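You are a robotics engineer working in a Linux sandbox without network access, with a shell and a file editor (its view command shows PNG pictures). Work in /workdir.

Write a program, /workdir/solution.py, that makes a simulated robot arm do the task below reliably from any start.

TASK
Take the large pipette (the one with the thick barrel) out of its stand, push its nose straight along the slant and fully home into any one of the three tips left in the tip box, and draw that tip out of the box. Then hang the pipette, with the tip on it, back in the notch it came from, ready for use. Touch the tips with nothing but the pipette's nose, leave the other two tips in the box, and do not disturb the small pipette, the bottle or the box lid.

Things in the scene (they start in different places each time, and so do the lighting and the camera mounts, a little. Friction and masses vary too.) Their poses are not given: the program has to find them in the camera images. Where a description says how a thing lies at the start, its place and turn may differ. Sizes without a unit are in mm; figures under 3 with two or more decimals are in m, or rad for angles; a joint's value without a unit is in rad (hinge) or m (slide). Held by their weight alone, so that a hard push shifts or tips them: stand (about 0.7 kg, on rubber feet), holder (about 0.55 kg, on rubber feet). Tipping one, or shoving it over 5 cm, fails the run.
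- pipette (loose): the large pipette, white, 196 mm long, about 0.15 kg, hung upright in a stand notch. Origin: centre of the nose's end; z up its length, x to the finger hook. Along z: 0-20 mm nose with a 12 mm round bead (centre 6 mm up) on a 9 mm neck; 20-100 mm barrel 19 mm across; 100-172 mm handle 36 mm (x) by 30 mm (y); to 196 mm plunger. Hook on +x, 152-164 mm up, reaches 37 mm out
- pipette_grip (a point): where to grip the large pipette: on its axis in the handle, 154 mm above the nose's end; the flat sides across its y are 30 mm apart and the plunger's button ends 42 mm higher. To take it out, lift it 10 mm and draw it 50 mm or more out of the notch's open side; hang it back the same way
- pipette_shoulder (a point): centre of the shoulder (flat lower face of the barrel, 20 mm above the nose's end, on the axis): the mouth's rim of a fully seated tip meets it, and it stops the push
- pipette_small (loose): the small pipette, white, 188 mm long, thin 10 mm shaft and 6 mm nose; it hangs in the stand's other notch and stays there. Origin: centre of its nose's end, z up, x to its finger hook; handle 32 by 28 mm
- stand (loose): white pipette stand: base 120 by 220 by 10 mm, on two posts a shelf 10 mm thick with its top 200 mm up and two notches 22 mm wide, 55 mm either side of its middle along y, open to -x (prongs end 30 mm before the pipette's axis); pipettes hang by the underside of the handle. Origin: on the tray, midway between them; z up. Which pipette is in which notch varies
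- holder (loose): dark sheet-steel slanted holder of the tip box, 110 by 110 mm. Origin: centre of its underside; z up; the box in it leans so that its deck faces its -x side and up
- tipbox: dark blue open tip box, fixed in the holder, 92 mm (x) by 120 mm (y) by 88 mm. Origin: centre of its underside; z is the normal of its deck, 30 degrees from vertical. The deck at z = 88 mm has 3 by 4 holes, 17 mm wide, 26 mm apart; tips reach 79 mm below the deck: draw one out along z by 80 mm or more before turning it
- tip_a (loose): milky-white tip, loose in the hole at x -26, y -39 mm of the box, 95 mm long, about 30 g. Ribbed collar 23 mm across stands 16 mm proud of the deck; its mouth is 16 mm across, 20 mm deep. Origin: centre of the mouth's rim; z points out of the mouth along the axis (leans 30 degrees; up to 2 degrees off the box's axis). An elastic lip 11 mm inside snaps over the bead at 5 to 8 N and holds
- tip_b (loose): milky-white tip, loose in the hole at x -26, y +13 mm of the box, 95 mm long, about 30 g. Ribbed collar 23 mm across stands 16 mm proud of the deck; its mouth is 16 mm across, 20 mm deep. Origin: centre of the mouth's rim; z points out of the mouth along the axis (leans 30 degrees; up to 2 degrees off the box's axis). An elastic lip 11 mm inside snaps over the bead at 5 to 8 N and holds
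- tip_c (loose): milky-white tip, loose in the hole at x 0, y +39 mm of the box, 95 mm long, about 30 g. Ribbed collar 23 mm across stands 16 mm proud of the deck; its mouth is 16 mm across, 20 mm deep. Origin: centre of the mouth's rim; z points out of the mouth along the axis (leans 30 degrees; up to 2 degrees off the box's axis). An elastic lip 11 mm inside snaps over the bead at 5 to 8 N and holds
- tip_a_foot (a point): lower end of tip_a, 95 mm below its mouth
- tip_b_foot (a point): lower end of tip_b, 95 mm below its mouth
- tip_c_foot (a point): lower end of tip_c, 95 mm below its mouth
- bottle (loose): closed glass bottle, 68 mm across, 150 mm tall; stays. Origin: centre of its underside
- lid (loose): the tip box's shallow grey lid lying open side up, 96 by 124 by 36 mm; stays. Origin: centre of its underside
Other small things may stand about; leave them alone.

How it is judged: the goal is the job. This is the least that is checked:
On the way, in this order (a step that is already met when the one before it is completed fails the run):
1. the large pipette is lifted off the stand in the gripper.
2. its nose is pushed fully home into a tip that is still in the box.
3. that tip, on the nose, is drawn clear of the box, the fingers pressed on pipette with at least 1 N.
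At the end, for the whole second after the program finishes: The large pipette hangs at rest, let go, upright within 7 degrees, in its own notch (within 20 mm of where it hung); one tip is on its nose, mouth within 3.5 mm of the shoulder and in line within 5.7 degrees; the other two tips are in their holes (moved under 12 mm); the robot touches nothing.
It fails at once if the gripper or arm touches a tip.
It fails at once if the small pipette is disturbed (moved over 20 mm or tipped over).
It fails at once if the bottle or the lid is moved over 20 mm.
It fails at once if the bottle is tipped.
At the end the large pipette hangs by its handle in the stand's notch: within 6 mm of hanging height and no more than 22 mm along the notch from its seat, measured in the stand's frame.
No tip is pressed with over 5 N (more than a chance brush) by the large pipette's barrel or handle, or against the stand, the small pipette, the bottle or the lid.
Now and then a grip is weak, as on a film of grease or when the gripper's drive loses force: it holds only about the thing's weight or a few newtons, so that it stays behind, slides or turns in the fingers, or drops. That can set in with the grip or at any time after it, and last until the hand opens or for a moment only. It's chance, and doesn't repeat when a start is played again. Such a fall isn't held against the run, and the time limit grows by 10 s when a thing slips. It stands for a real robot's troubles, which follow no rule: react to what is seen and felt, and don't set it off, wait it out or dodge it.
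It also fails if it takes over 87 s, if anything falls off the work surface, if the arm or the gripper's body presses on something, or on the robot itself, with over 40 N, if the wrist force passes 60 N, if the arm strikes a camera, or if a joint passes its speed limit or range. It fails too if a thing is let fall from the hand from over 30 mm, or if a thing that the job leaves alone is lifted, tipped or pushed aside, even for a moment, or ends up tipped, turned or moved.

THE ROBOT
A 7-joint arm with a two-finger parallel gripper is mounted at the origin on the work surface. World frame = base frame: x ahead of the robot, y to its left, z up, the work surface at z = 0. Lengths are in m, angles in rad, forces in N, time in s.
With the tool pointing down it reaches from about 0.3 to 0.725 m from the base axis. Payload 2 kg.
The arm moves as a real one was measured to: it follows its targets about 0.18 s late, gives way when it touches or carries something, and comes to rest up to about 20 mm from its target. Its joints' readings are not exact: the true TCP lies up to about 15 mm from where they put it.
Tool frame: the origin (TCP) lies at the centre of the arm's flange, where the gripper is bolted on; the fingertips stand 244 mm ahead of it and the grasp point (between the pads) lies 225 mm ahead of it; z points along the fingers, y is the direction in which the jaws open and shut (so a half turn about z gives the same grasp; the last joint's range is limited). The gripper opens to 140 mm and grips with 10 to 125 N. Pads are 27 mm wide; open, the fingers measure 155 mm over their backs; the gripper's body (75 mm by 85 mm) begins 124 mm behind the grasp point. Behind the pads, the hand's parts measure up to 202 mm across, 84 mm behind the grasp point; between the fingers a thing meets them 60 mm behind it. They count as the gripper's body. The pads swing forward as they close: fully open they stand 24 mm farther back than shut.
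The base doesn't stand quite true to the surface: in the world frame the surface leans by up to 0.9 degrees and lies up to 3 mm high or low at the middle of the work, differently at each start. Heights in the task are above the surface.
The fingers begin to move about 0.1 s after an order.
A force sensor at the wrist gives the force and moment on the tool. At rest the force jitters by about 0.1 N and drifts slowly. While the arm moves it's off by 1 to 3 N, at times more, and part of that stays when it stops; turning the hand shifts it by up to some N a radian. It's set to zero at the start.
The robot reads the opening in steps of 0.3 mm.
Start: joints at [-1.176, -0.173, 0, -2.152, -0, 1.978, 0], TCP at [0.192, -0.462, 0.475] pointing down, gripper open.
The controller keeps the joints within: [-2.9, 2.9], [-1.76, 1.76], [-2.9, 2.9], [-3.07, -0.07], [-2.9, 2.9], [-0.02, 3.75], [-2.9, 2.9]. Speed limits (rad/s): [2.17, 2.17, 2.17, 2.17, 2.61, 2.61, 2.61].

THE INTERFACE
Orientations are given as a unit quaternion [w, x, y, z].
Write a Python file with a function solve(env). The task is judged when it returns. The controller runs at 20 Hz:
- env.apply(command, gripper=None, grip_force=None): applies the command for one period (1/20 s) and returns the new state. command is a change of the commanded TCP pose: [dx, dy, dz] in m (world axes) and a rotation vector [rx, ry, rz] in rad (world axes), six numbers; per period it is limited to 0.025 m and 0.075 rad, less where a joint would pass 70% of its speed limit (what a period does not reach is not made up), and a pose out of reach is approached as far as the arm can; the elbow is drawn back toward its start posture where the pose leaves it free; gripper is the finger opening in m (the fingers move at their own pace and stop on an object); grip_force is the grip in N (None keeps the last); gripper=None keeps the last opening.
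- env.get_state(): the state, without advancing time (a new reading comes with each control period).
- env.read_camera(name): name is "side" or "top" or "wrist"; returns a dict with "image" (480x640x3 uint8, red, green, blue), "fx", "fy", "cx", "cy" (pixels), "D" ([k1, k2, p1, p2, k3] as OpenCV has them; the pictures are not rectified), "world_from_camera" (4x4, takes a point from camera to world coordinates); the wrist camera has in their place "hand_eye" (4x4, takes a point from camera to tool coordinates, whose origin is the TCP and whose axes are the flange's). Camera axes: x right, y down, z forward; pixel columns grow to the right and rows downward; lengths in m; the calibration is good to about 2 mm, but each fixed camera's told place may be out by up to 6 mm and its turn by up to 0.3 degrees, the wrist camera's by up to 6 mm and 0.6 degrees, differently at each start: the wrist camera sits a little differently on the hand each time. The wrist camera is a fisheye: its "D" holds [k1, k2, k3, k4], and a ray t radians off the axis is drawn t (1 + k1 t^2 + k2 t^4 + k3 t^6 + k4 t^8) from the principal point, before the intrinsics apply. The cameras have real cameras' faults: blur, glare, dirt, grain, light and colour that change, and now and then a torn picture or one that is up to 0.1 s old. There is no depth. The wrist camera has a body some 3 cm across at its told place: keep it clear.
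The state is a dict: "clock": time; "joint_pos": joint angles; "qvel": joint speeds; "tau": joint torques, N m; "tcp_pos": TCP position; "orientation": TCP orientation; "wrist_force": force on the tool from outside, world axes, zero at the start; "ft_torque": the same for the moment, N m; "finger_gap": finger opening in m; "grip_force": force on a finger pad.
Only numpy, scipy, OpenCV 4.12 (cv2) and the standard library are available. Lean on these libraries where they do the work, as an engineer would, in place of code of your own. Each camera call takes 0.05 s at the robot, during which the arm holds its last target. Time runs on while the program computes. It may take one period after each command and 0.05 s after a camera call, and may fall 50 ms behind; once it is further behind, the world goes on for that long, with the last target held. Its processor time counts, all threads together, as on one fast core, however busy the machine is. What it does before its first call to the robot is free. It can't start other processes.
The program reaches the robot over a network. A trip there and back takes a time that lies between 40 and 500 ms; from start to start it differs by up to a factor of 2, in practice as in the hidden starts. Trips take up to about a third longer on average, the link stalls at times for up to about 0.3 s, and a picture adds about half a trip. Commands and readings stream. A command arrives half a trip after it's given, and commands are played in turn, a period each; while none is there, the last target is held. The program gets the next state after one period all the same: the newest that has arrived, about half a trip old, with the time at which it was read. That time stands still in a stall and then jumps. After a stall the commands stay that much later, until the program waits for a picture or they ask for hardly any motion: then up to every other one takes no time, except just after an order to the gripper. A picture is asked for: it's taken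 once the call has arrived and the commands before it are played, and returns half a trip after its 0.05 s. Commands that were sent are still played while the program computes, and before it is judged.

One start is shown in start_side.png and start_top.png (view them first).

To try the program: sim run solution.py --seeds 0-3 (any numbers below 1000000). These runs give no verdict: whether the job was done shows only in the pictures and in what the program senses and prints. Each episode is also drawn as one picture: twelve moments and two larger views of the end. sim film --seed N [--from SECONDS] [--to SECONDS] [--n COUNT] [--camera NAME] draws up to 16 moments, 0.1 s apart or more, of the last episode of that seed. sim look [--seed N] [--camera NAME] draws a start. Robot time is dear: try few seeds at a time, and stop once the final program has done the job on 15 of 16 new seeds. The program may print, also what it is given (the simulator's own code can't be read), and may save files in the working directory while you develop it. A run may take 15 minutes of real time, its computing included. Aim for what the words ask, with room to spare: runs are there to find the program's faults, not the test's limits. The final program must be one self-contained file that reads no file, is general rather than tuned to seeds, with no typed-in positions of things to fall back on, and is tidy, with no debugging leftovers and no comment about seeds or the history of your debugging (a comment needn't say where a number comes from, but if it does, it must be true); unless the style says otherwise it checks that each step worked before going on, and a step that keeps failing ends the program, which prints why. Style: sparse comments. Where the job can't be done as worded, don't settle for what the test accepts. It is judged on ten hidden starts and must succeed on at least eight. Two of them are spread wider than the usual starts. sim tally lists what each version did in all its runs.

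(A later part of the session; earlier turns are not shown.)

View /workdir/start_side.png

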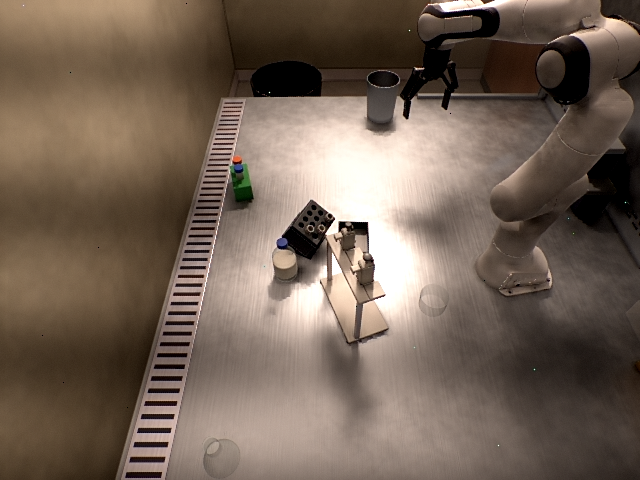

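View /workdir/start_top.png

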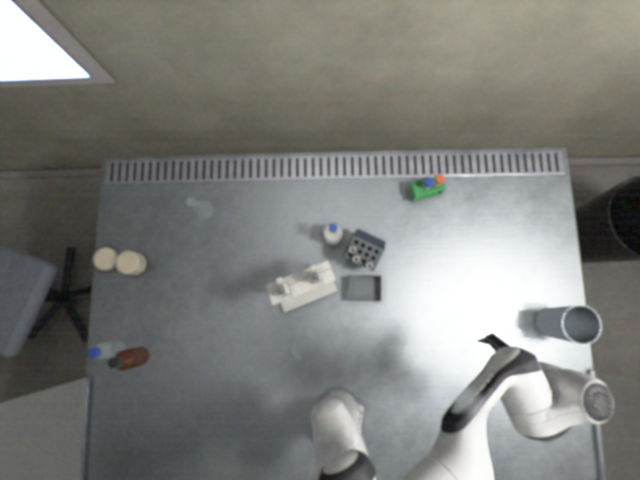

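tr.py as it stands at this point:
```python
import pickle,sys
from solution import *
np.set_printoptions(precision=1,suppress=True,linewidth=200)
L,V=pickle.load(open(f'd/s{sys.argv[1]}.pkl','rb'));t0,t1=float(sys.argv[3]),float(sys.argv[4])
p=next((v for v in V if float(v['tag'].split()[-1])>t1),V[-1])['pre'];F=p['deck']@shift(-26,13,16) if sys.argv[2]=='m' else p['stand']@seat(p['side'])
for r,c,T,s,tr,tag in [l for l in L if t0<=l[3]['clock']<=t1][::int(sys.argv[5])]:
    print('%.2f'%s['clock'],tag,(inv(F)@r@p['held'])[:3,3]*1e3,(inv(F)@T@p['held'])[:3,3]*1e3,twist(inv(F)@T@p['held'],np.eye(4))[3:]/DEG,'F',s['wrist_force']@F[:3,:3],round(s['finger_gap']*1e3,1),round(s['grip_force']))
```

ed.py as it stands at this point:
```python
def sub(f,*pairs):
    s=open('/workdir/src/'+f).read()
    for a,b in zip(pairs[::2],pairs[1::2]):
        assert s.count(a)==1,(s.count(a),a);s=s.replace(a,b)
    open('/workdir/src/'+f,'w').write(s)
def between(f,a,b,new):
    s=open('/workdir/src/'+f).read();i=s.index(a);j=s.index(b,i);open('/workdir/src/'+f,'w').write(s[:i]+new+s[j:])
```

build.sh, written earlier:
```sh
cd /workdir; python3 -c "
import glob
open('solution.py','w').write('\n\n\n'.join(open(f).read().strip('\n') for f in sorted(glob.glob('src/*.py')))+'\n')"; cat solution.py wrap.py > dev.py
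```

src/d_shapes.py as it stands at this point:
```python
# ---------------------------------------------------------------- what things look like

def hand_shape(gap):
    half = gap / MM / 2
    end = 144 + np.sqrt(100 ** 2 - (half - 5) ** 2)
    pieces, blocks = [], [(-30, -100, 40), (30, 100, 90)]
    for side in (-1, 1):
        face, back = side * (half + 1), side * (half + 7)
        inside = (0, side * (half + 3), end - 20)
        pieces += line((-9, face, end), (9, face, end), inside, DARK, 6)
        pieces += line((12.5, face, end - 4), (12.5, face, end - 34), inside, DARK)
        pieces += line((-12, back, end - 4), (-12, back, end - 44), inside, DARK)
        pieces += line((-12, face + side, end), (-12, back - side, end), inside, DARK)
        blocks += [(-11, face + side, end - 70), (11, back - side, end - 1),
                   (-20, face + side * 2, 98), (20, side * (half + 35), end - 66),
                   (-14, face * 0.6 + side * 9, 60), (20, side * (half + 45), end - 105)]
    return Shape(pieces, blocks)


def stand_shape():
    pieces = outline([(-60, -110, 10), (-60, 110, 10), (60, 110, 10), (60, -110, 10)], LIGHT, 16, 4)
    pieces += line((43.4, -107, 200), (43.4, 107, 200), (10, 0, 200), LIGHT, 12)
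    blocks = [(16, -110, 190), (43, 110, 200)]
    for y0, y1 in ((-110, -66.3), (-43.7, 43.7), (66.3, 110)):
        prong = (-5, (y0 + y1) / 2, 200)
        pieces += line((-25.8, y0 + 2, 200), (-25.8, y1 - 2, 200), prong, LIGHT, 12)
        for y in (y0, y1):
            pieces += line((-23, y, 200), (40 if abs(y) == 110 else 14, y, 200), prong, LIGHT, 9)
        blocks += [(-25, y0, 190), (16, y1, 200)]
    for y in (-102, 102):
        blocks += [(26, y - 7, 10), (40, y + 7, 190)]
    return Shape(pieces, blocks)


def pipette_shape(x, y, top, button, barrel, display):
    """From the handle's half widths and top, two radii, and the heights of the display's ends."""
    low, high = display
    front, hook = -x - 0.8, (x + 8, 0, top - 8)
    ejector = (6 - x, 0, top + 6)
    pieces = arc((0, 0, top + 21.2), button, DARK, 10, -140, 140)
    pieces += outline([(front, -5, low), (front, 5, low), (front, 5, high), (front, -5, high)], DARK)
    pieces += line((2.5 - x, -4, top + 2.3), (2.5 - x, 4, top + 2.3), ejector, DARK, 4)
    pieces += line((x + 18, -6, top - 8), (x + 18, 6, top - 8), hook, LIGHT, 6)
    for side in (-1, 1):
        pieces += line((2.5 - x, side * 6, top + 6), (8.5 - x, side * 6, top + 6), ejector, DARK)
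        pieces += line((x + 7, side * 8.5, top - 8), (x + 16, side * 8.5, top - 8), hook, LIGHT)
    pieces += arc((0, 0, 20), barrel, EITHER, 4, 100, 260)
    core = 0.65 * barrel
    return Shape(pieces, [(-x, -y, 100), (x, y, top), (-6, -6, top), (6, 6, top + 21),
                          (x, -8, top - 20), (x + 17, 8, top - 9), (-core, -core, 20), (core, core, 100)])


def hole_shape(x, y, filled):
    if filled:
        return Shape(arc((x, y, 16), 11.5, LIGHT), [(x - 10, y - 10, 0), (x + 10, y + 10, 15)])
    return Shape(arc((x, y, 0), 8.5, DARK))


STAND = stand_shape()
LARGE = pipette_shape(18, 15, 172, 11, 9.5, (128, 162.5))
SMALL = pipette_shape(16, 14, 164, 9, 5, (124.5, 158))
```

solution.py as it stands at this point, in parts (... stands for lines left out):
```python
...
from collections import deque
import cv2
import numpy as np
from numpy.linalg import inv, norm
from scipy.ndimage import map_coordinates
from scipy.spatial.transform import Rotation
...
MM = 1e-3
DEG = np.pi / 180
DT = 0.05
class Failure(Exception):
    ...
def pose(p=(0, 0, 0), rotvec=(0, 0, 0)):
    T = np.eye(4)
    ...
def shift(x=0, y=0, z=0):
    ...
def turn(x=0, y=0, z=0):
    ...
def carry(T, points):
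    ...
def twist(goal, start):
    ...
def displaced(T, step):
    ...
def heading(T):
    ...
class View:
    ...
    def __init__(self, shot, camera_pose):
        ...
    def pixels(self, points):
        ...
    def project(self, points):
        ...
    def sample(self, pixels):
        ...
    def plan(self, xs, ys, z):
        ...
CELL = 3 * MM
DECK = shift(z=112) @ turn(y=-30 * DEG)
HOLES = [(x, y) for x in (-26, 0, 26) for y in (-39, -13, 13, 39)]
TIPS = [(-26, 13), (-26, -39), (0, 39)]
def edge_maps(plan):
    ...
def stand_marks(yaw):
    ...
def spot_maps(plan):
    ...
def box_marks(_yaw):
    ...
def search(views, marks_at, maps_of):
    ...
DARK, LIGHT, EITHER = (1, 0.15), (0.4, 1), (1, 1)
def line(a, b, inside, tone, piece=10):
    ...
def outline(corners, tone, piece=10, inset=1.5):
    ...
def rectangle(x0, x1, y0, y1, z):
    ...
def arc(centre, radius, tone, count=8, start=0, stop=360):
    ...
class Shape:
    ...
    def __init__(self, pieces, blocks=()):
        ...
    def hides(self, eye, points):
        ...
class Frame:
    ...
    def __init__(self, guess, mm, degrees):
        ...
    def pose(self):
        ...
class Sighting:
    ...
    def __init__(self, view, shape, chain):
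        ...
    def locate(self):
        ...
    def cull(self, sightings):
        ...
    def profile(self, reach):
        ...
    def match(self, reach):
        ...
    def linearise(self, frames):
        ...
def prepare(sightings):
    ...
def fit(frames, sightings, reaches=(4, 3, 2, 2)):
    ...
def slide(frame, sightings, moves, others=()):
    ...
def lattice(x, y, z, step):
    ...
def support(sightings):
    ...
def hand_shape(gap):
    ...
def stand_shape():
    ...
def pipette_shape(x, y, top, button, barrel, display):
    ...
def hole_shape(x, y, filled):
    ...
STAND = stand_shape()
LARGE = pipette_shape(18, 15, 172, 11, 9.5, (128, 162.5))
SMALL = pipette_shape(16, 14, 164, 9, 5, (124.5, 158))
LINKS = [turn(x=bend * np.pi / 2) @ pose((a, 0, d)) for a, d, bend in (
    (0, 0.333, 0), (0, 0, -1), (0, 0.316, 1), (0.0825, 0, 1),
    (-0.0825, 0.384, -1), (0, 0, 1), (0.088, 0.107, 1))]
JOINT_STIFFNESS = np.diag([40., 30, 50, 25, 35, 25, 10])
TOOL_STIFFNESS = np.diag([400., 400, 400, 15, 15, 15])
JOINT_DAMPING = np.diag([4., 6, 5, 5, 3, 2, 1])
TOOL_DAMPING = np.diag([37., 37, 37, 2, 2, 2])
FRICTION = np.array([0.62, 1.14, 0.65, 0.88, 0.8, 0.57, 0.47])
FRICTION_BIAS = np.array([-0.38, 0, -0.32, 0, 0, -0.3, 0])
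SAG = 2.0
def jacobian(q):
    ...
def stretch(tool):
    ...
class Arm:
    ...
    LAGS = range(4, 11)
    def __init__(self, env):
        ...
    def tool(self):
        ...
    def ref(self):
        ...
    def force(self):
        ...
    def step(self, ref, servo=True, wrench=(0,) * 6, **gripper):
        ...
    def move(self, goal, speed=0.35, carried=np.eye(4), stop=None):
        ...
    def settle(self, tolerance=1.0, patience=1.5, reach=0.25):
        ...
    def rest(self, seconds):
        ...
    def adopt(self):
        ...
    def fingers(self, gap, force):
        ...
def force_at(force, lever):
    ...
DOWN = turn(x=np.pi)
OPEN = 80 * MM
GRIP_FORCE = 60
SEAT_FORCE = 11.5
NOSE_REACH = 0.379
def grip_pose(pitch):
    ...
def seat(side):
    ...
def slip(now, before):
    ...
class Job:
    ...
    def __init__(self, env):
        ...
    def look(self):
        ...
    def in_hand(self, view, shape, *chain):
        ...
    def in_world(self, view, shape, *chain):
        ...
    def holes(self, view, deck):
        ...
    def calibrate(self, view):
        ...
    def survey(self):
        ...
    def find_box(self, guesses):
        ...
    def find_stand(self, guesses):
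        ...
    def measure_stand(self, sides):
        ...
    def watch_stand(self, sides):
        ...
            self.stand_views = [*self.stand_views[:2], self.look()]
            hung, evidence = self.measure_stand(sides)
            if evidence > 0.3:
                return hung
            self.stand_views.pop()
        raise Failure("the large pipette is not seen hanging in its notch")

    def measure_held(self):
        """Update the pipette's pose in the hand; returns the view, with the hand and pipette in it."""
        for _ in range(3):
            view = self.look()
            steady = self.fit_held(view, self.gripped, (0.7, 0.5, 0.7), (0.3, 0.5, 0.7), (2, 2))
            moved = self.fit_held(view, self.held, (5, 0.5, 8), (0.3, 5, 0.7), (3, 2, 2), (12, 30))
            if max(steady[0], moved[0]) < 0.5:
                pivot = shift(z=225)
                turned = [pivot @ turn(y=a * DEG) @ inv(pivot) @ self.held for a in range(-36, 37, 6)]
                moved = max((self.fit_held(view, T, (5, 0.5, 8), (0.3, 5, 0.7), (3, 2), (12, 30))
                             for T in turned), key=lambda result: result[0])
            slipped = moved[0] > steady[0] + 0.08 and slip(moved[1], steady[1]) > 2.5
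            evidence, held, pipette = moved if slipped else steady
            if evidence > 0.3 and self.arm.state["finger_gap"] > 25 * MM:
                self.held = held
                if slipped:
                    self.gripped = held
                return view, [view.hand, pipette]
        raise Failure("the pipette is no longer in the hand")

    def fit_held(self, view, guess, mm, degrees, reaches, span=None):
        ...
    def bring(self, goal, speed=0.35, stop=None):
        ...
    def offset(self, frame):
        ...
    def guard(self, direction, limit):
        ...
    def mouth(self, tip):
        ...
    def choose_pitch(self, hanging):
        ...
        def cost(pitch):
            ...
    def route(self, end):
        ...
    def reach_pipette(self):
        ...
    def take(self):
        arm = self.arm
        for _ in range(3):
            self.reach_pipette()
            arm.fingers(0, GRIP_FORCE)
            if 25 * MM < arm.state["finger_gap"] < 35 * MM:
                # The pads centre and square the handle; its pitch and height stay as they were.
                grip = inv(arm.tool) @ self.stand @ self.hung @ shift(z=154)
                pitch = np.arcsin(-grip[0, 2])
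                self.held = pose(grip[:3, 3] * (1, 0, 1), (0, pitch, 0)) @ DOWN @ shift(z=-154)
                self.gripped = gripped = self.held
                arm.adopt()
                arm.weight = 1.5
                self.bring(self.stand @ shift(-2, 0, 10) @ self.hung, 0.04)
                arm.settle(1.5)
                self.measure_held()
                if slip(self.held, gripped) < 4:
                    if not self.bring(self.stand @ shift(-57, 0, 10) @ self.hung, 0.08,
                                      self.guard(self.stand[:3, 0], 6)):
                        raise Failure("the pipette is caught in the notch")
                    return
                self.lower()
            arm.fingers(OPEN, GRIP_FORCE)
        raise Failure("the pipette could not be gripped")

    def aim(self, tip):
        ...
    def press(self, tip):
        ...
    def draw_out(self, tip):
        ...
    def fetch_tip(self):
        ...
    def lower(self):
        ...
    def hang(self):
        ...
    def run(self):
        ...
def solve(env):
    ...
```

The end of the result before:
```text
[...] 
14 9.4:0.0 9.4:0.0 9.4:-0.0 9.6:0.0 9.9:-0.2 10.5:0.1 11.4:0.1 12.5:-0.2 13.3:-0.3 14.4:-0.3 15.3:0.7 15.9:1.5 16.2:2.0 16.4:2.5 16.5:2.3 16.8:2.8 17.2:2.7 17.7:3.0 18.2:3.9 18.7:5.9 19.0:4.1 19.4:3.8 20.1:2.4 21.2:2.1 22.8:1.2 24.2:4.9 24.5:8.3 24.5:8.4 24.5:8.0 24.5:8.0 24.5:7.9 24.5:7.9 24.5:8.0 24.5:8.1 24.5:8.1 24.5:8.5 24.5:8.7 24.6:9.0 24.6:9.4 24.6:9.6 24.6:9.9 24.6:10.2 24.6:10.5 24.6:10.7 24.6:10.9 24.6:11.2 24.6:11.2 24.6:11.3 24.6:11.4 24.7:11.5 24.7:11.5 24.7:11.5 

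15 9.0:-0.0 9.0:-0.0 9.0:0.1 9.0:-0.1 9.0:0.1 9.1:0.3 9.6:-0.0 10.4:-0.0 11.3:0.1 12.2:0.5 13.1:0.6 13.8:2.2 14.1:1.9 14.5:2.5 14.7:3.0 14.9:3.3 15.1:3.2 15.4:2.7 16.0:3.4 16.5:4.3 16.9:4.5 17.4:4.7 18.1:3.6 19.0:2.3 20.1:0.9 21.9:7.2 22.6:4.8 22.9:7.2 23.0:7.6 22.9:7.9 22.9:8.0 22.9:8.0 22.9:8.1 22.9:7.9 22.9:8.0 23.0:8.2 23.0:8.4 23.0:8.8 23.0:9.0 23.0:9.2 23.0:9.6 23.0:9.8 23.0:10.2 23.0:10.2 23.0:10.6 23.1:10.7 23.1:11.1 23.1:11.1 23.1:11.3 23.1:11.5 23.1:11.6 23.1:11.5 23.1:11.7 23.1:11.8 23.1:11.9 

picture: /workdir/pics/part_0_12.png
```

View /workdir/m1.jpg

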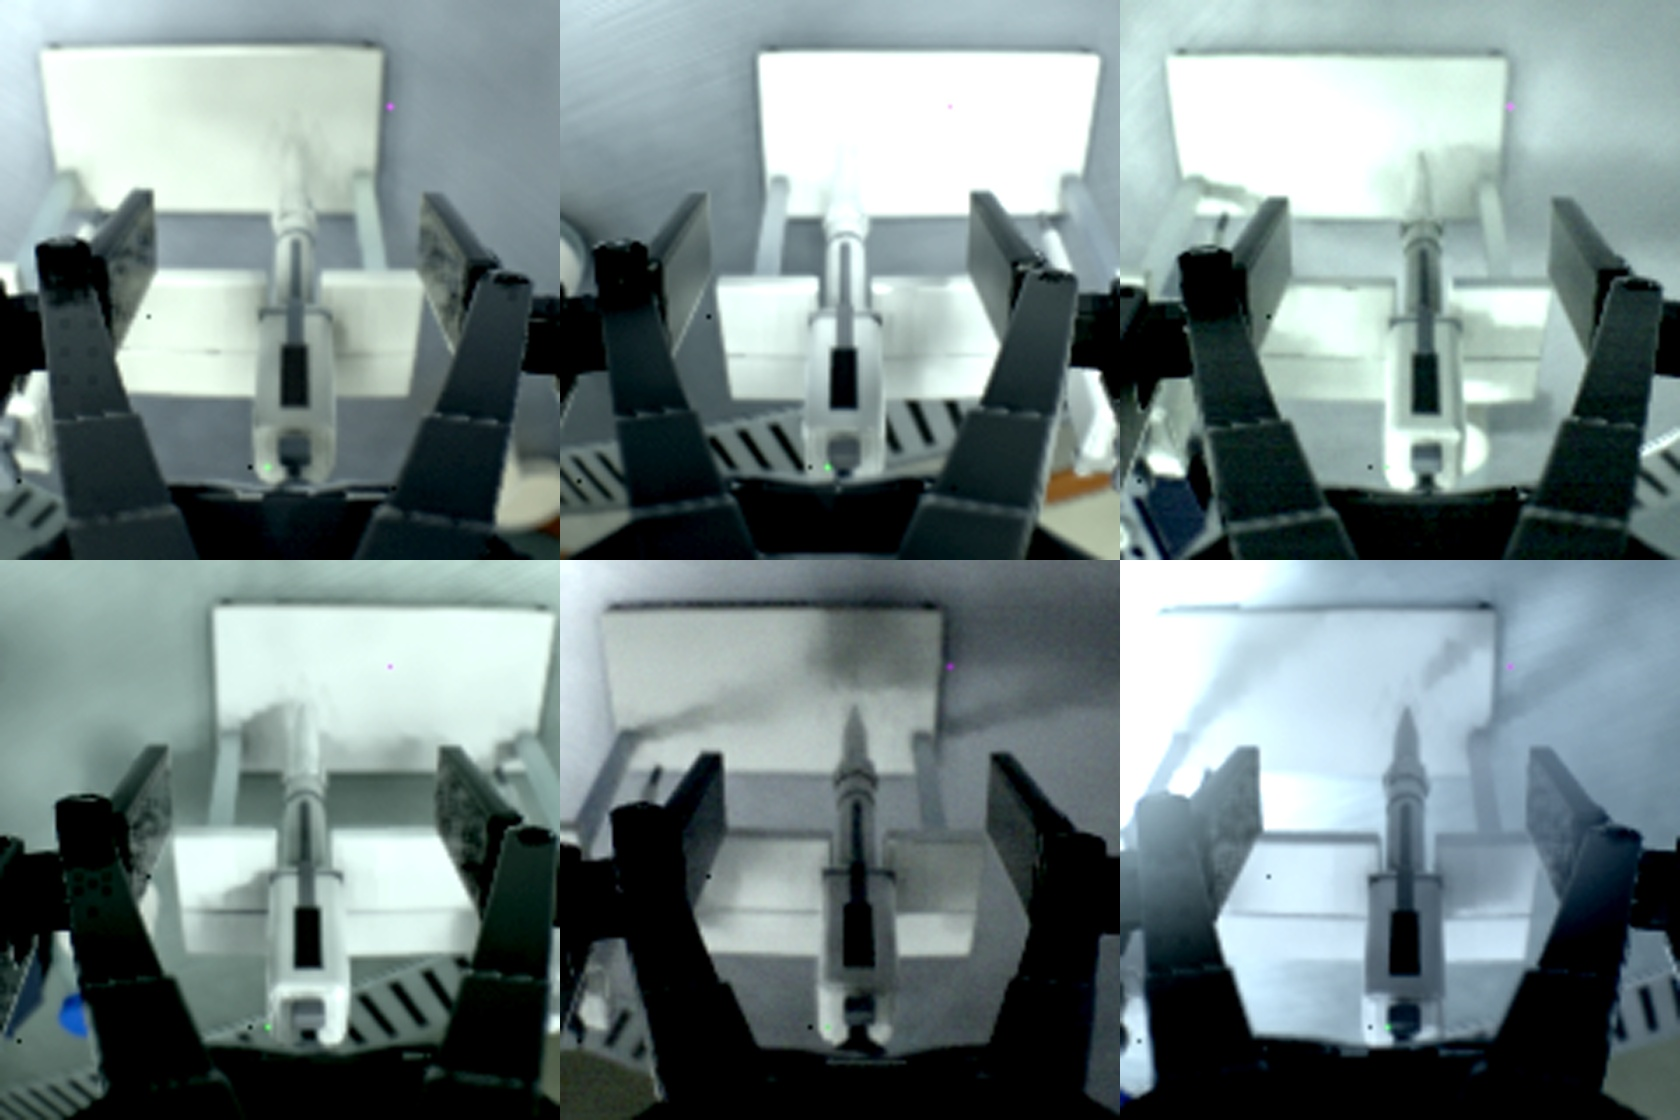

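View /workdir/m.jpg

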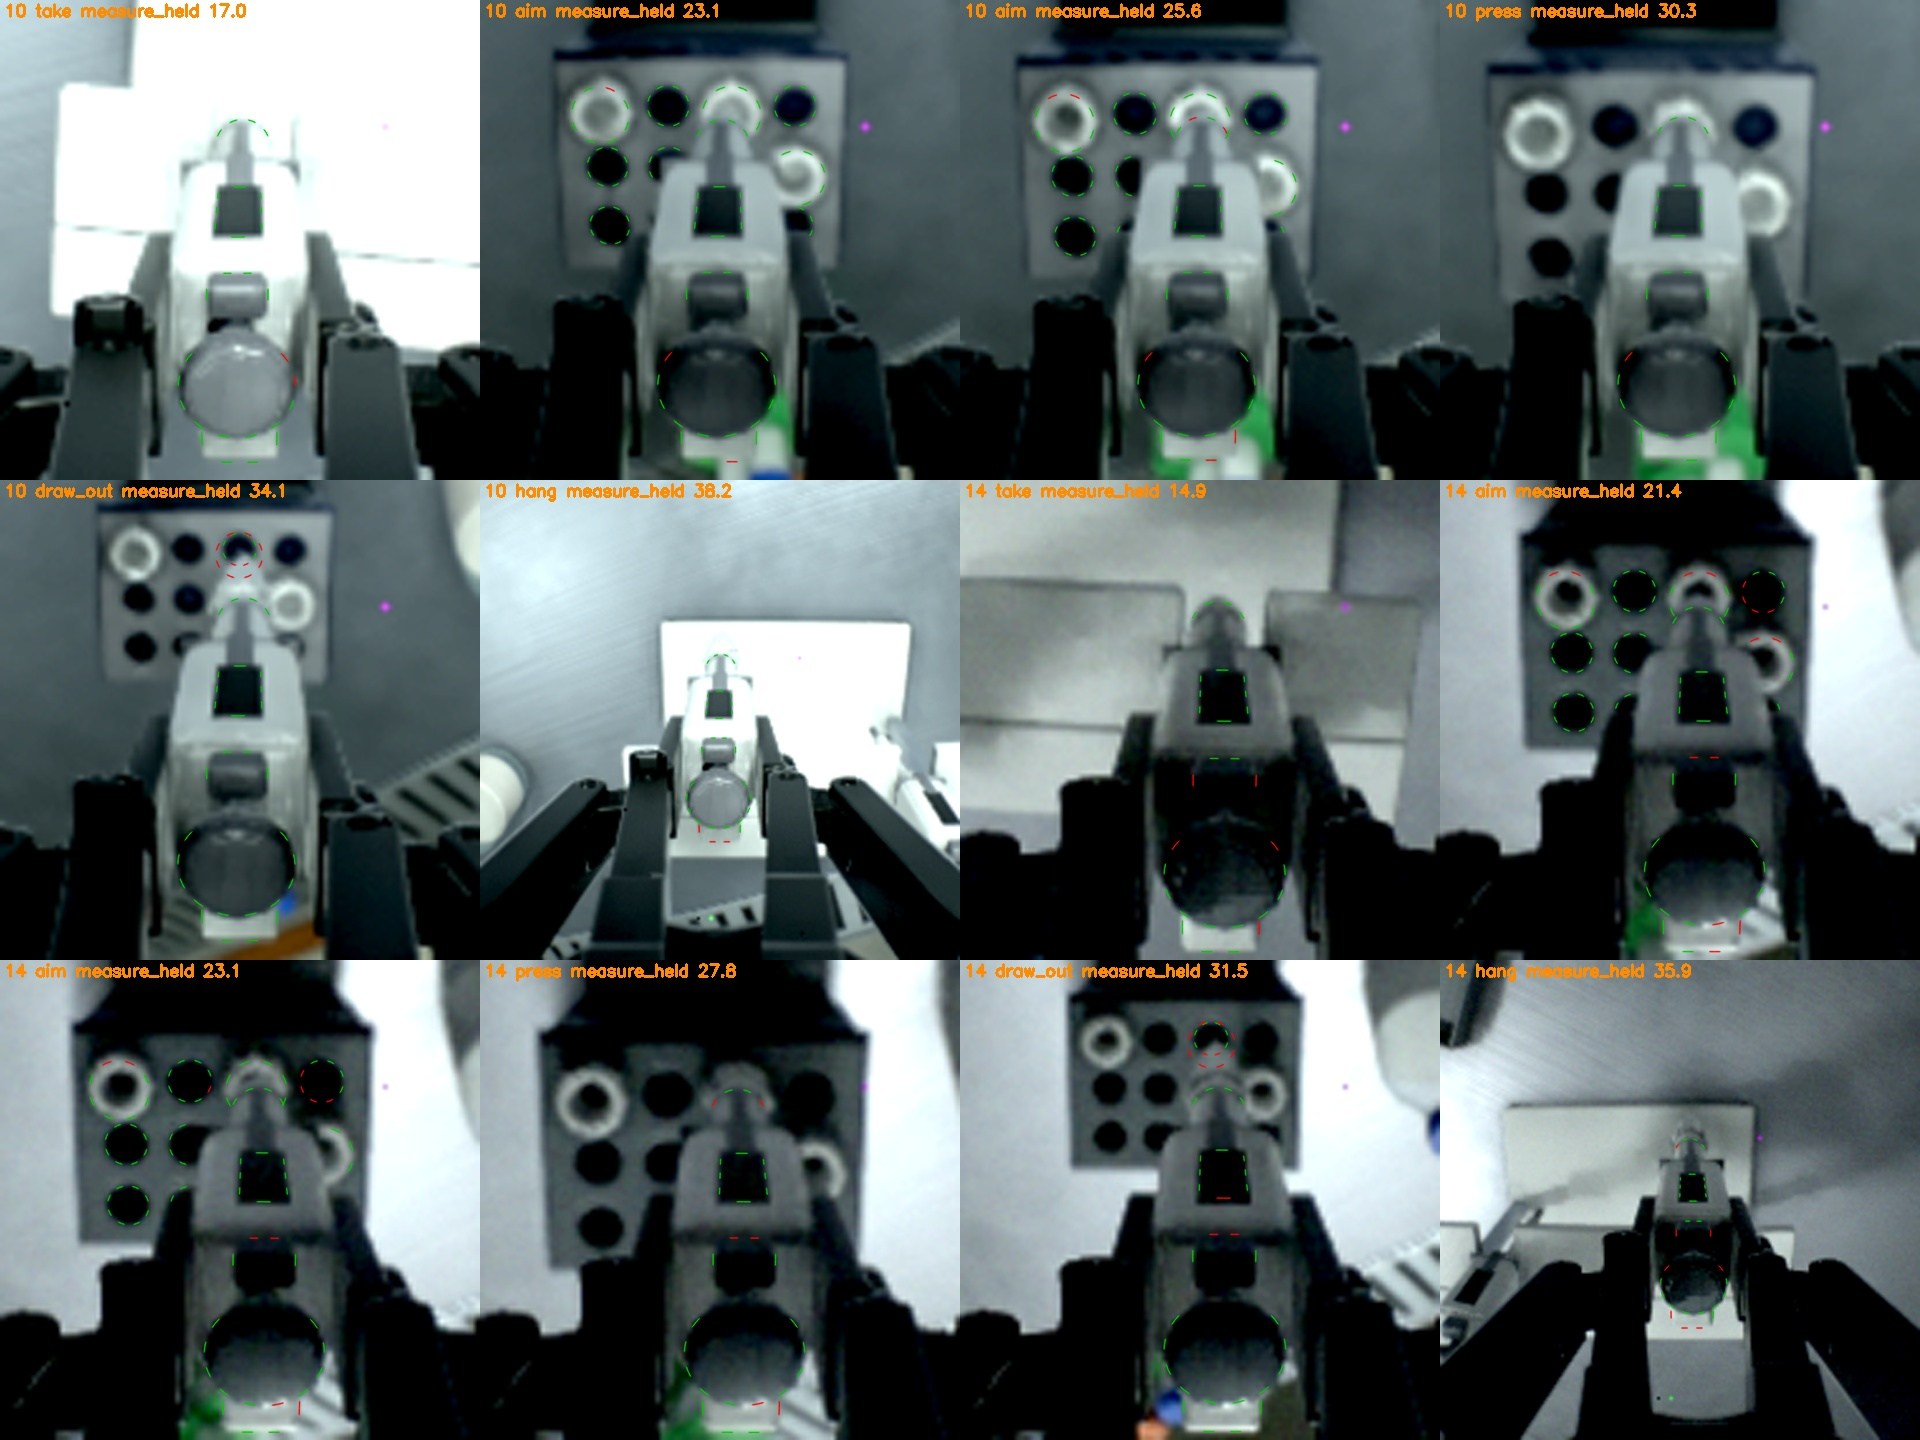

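```bash
cd /workdir; export OPENBLAS_NUM_THREADS=1; python3 tr.py 12 s 53 56.5 3 | cut -c1-130; python3 - <<'E'
from ed import *
sub('d_shapes.py','''        pieces += line((x + 7, side * 8.5, top - 8), (x + 16, side * 8.5, top - 8), hook, LIGHT)
''','''        pieces += line((x + 8, side * 8.2, top - 8), (x + 16, side * 8.2, top - 8), hook, LIGHT, 4)
        pieces += line((-x, side * 4, 101), (-x, side * 11, 101), face, LIGHT, 4)
        pieces += line((3 - x, side * y, 103), (3 - x, side * y, 135), face, LIGHT, 16)
        pieces += line((-x, side * 2.5, 104), (-x, side * 2.5, low - 5), face, DARK, 20)
        pieces += line((-barrel, side * 2.5, 30), (-barrel, side * 2.5, 60), (-barrel, 0, 45), DARK, 30)
''','    ejector = (6 - x, 0, top + 6)\n','    ejector, face = (6 - x, 0, top + 6), (-x, 0, 120)\n',
'line((x + 18, -6, top - 8), (x + 18, 6, top - 8), hook, LIGHT, 6)','line((x + 17.7, -6, top - 8), (x + 17.7, 6, top - 8), hook, LIGHT, 4)')
E
sh build.sh; cat > t7.py <<'E'
import pickle,glob
from solution import *
np.set_printoptions(precision=2,suppress=True,linewidth=200)
M=[];W=[]
for f in glob.glob('d/s[0-9]*.pkl'):
    V=[v for v in pickle.load(open(f,'rb'))[1] if 'measure_held' in v['tag']]
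    for v in V:
        w=View(v['shot'],None);g=Frame(V[0]['pre']['held']@shift(z=154),(1,.5,.5),(.3,.5,.5));s=Sighting(w,LARGE,[v['pre']['mount'],inv(v['shot']['hand_eye']),g,shift(z=-154)])
        fit([g],[s],(2,2));s.match(2);m=np.full(len(s.seen),np.nan);m[s.seen]=np.where(s.strength>.4,s.linearise([])[0],np.nan);M.append(m);m=m*0;m[s.seen]=s.support;W.append(m)
for p,m,sd,w in zip(LARGE.points[:,2]*1e3,np.nanmedian(M,0),np.nanstd(M,0),np.nanmean(W,0)): print(p,'%.2f %.2f %.2f'%(m,sd,w))
for f in glob.glob('d/s[0-9]*.pkl'):
    L,V=pickle.load(open(f,'rb'));S=V[-1]['pre']['stand']
    if S is None: continue
    i=next(i for i,l in enumerate(L) if l[5]=='lower');F=np.array([l[3]['wrist_force']@S[:3,:3] for l in L[i-55:i+25]]);F-=F[:6].mean(0);print(f,np.convolve(F[:55,0],np.ones(5)/5,'valid').min(),np.convolve(F[55:,2],np.ones(3)/3,'valid')[::2])
E
python3 t7.py
```

```text
53.00 hang [-43.8  -0.    9. ] [-47.9  -0.4   8.3] [-0.   0.2  0. ] F [-2.2 -0.2 -1.2] 28.2 59
53.16 hang [-41.9   0.    8.9] [-47.1  -0.4   8.6] [-0.   0.1  0. ] F [-2.4 -0.4 -1. ] 28.2 59
53.30 hang [-38.8   0.    8.9] [-45.5  -0.5   9.1] [-0.   0.1 -0. ] F [-2.4 -0.3 -0.9] 28.2 60
53.47 hang [-34.8   0.    8.8] [-41.7  -0.5  10.3] [ 0.   0.1 -0. ] F [-2.9  0.2 -0.4] 28.2 59
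53.60 hang [-30.    0.    8.7] [-37.4  -0.3  10.9] [ 0.1  0.1 -0.1] F [-2.4 -0.4  0.1] 28.2 59
53.76 hang [-24.8  -0.    8.5] [-32.    0.3  10.6] [ 0.1 -0.  -0. ] F [-2.6  0.2 -0.2] 28.2 59
53.91 hang [-19.5  -0.    8.4] [-27.    0.7  10.1] [ 0.1 -0.1 -0. ] F [-2.5 -0.  -0.3] 28.2 59
54.06 hang [-14.4  -0.    8.3] [-21.4   0.5  10.1] [ 0.1 -0.  -0. ] F [-1.8  0.6 -0.2] 28.2 59
54.21 hang [-9.8  0.   8.2] [-15.9   0.7   9.7] [ 0.1 -0.  -0. ] F [-1.5 -0.6 -1.3] 28.2 59
54.36 hang [-6.   0.   8.1] [-12.4   1.4   9. ] [0.1 0.  0. ] F [-1.8 -0.5 -0.7] 28.2 59
54.52 hang [-3.3 -0.   8. ] [-8.   1.7  8.7] [0.1 0.  0. ] F [-2.  -0.  -0.4] 28.2 59
54.66 hang [-1.8  0.   8. ] [-4.   1.9  9.1] [ 0.2 -0.1  0. ] F [-1.3 -0.9 -0.8] 28.2 59
54.82 hang [-1.5  0.   8. ] [-2.5  2.1  9.1] [ 0.2 -0.1 -0. ] F [-1.9 -0.6 -0.2] 28.2 60
54.96 hang [-1.5  0.   8. ] [-2.1  1.9  9.1] [ 0.2 -0.1 -0. ] F [-1.8  0.4 -0.5] 28.2 60
55.11 hang [-1.5  0.   8. ] [-2.1  1.9  9.1] [ 0.2 -0.1 -0. ] F [-1.7  0.2 -0.4] 28.2 60
55.26 hang [-1.5  0.   8. ] [-2.1  1.9  9.1] [ 0.2 -0.1 -0. ] F [-1.7  0.2 -0.5] 28.2 60
55.41 lower [-1.5 -0.   7.9] [-2.1  1.9  9.1] [ 0.2 -0.1  0. ] F [-1.8  0.3 -0.6] 28.2 60
55.56 lower [-1.5  0.   7.1] [-2.1  1.9  9.1] [ 0.2 -0.1  0. ] F [-1.6  0.3 -0.5] 28.2 60
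55.71 lower [-1.5  0.   5.3] [-2.   1.8  9. ] [ 0.1 -0.1  0. ] F [-2.1  0.2  0.4] 28.2 60
55.86 lower [-1.5  0.   3.1] [-1.8  1.7  8.8] [ 0.2 -0.1 -0. ] F [-2.3  0.   1.7] 28.2 60
56.01 lower [-1.5  0.   1. ] [-1.8  1.7  8.6] [ 0.2 -0.1 -0. ] F [-2.7 -0.1  3.3] 28.2 60
56.16 lower [-1.8  1.7  8.5] [-1.8  1.7  8.4] [ 0.2 -0.1 -0. ] F [-2.8 -0.2  4.6] 28.2 60
56.31 lower [-1.8  1.7  8.5] [-1.8  1.8  8.4] [ 0.2 -0.1 -0. ] F [-2.5 -0.1  3.2] 28.2 60
56.44 hang [-1.8  1.7  8.5] [-1.8  1.8  8.5] [ 0.2 -0.1 -0. ] F [-2.8 -0.1  3.2] 28.2 60
[ -6.47  -8.9  193.2 ] -0.33 0.74 0.31
[ -1.53 -10.89 193.2 ] -0.65 0.56 0.54
[  3.76 -10.34 193.2 ] -0.16 0.40 0.80
[  8.17  -7.36 193.2 ] 0.01 0.28 0.72
[ 10.67  -2.66 193.2 ] -0.17 0.37 0.84
[ 10.67   2.66 193.2 ] -0.37 0.38 0.86
[  8.17   7.36 193.2 ] -0.25 0.22 0.82
[  3.76  10.34 193.2 ] -0.16 0.47 0.72
[ -1.53  10.89 193.2 ] -0.19 0.59 0.60
[ -6.47   8.9  193.2 ] -0.40 0.37 0.51
[-18.8   0.  128. ] -0.47 0.28 0.76
[-18.8    5.   134.75] -0.35 0.18 0.90
[-18.8    5.   145.25] -0.39 0.19 0.90
[-18.8    5.   155.75] -0.49 0.23 0.83
[-18.8   0.  162.5] -0.17 0.21 0.87
[-18.8   -5.   155.75] -0.44 0.18 0.88
[-18.8   -5.   145.25] -0.23 0.18 0.91
[-18.8   -5.   134.75] -0.21 0.13 0.93
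[-15.5  -2.  174.3] -0.29 0.31 0.47
[-15.5   2.  174.3] -0.28 0.20 0.50
[ 35.7  -4.  164. ] -0.11 0.46 0.58
[ 35.7   0.  164. ] -0.06 0.51 0.59
[ 35.7   4.  164. ] -0.04 0.47 0.56
[-12.5  -6.  178. ] 0.31 0.67 0.26
[ 28.   -8.2 164. ] -0.55 0.40 0.33
[ 32.   -8.2 164. ] -0.22 0.69 0.47
[-18.    -5.75 101.  ] 0.78 0.41 0.46
[-18.    -9.25 101.  ] 0.98 0.37 0.40
[-15. -15. 111.] nan nan nan
[-15. -15. 127.] nan nan nan
[-18.   -2.5 113.5] -0.89 0.26 0.49
[-9.5 -2.5 45. ] -0.16 0.24 0.82
[-12.5   6.  178. ] 0.05 0.52 0.45
[ 28.    8.2 164. ] -0.26 0.81 0.35
[ 32.    8.2 164. ] 0.47 0.80 0.50
[-18.     5.75 101.  ] 0.90 0.47 0.40
[-18.     9.25 101.  ] 0.71 0.44 0.50
[-15.  15. 111.] nan nan nan
[-15.  15. 127.] nan nan nan
[-18.    2.5 113.5] -1.00 0.20 0.39
[-9.5  2.5 45. ] -0.07 0.18 0.84
[-4.75  8.23 20.  ] 0.33 0.55 0.66
[-8.93  3.25 20.  ] -0.40 0.48 0.59
[-8.93 -3.25 20.  ] -0.27 0.31 0.77
[-4.75 -8.23 20.  ] 0.03 0.66 0.53
d/s14.pkl -0.10991675860802141 [ 0.09 -0.06 -0.04  0.06  0.11 -0.19 -0.23  0.26  0.79  0.85  0.15  0.19]
d/s15.pkl -0.6439249523529719 [-0.01 -0.05  0.05  0.02  0.32  0.59  0.1  -0.    0.06  0.12  0.07  0.19]
d/s12.pkl -0.8268289848094175 [0.74 0.77 1.19 1.92 2.83 3.97 5.08 5.83 5.58 4.28 4.32 2.33]
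d/s10.pkl -0.24657515992934761 [0.17 0.16 0.15 0.25 0.37 0.1  0.24 0.28 0.09 0.76 0.9  0.48]
d/s8.pkl -0.30430812105239136 [-0.04 -0.04  0.13 -0.03 -0.11 -0.21  0.1   0.1   0.13  0.08  1.47  0.97]
d/s13.pkl -0.6491678185734993 [-0.36 -0.35 -0.32 -0.09  0.17  0.15 -0.19 -0.35 -0.1   0.03  0.82  1.44]
d/s1.pkl -0.36634844377836756 [-0.01  0.16  0.19  0.15  0.04 -0.29 -0.36  0.09  0.23  0.43  0.85  0.92]
d/s11.pkl -0.04786488589317629 [-0.05 -0.02 -0.02  0.11  0.18  0.16 -0.25 -0.17 -0.3  -0.36  0.27  0.51]
d/s0.pkl -0.6552063970039725 [0.24 0.24 0.21 0.07 0.13 0.32 0.14 0.15 2.17 1.97 1.57 1.5 ]
/workdir/t7.py:10: RuntimeWarning: All-NaN slice encountered
  for p,m,sd,w in zip(LARGE.points[:,2]*1e3,np.nanmedian(M,0),np.nanstd(M,0),np.nanmean(W,0)): print(p,'%.2f %.2f %.2f'%(m,sd,w))
numpy/lib/_nanfunctions_impl.py:2015: RuntimeWarning: Degrees of freedom <= 0 for slice.
  var = nanvar(a, axis=axis, dtype=dtype, out=out, ddof=ddof,
/workdir/t7.py:10: RuntimeWarning: Mean of empty slice
  for p,m,sd,w in zip(LARGE.points[:,2]*1e3,np.nanmedian(M,0),np.nanstd(M,0),np.nanmean(W,0)): print(p,'%.2f %.2f %.2f'%(m,sd,w))
```

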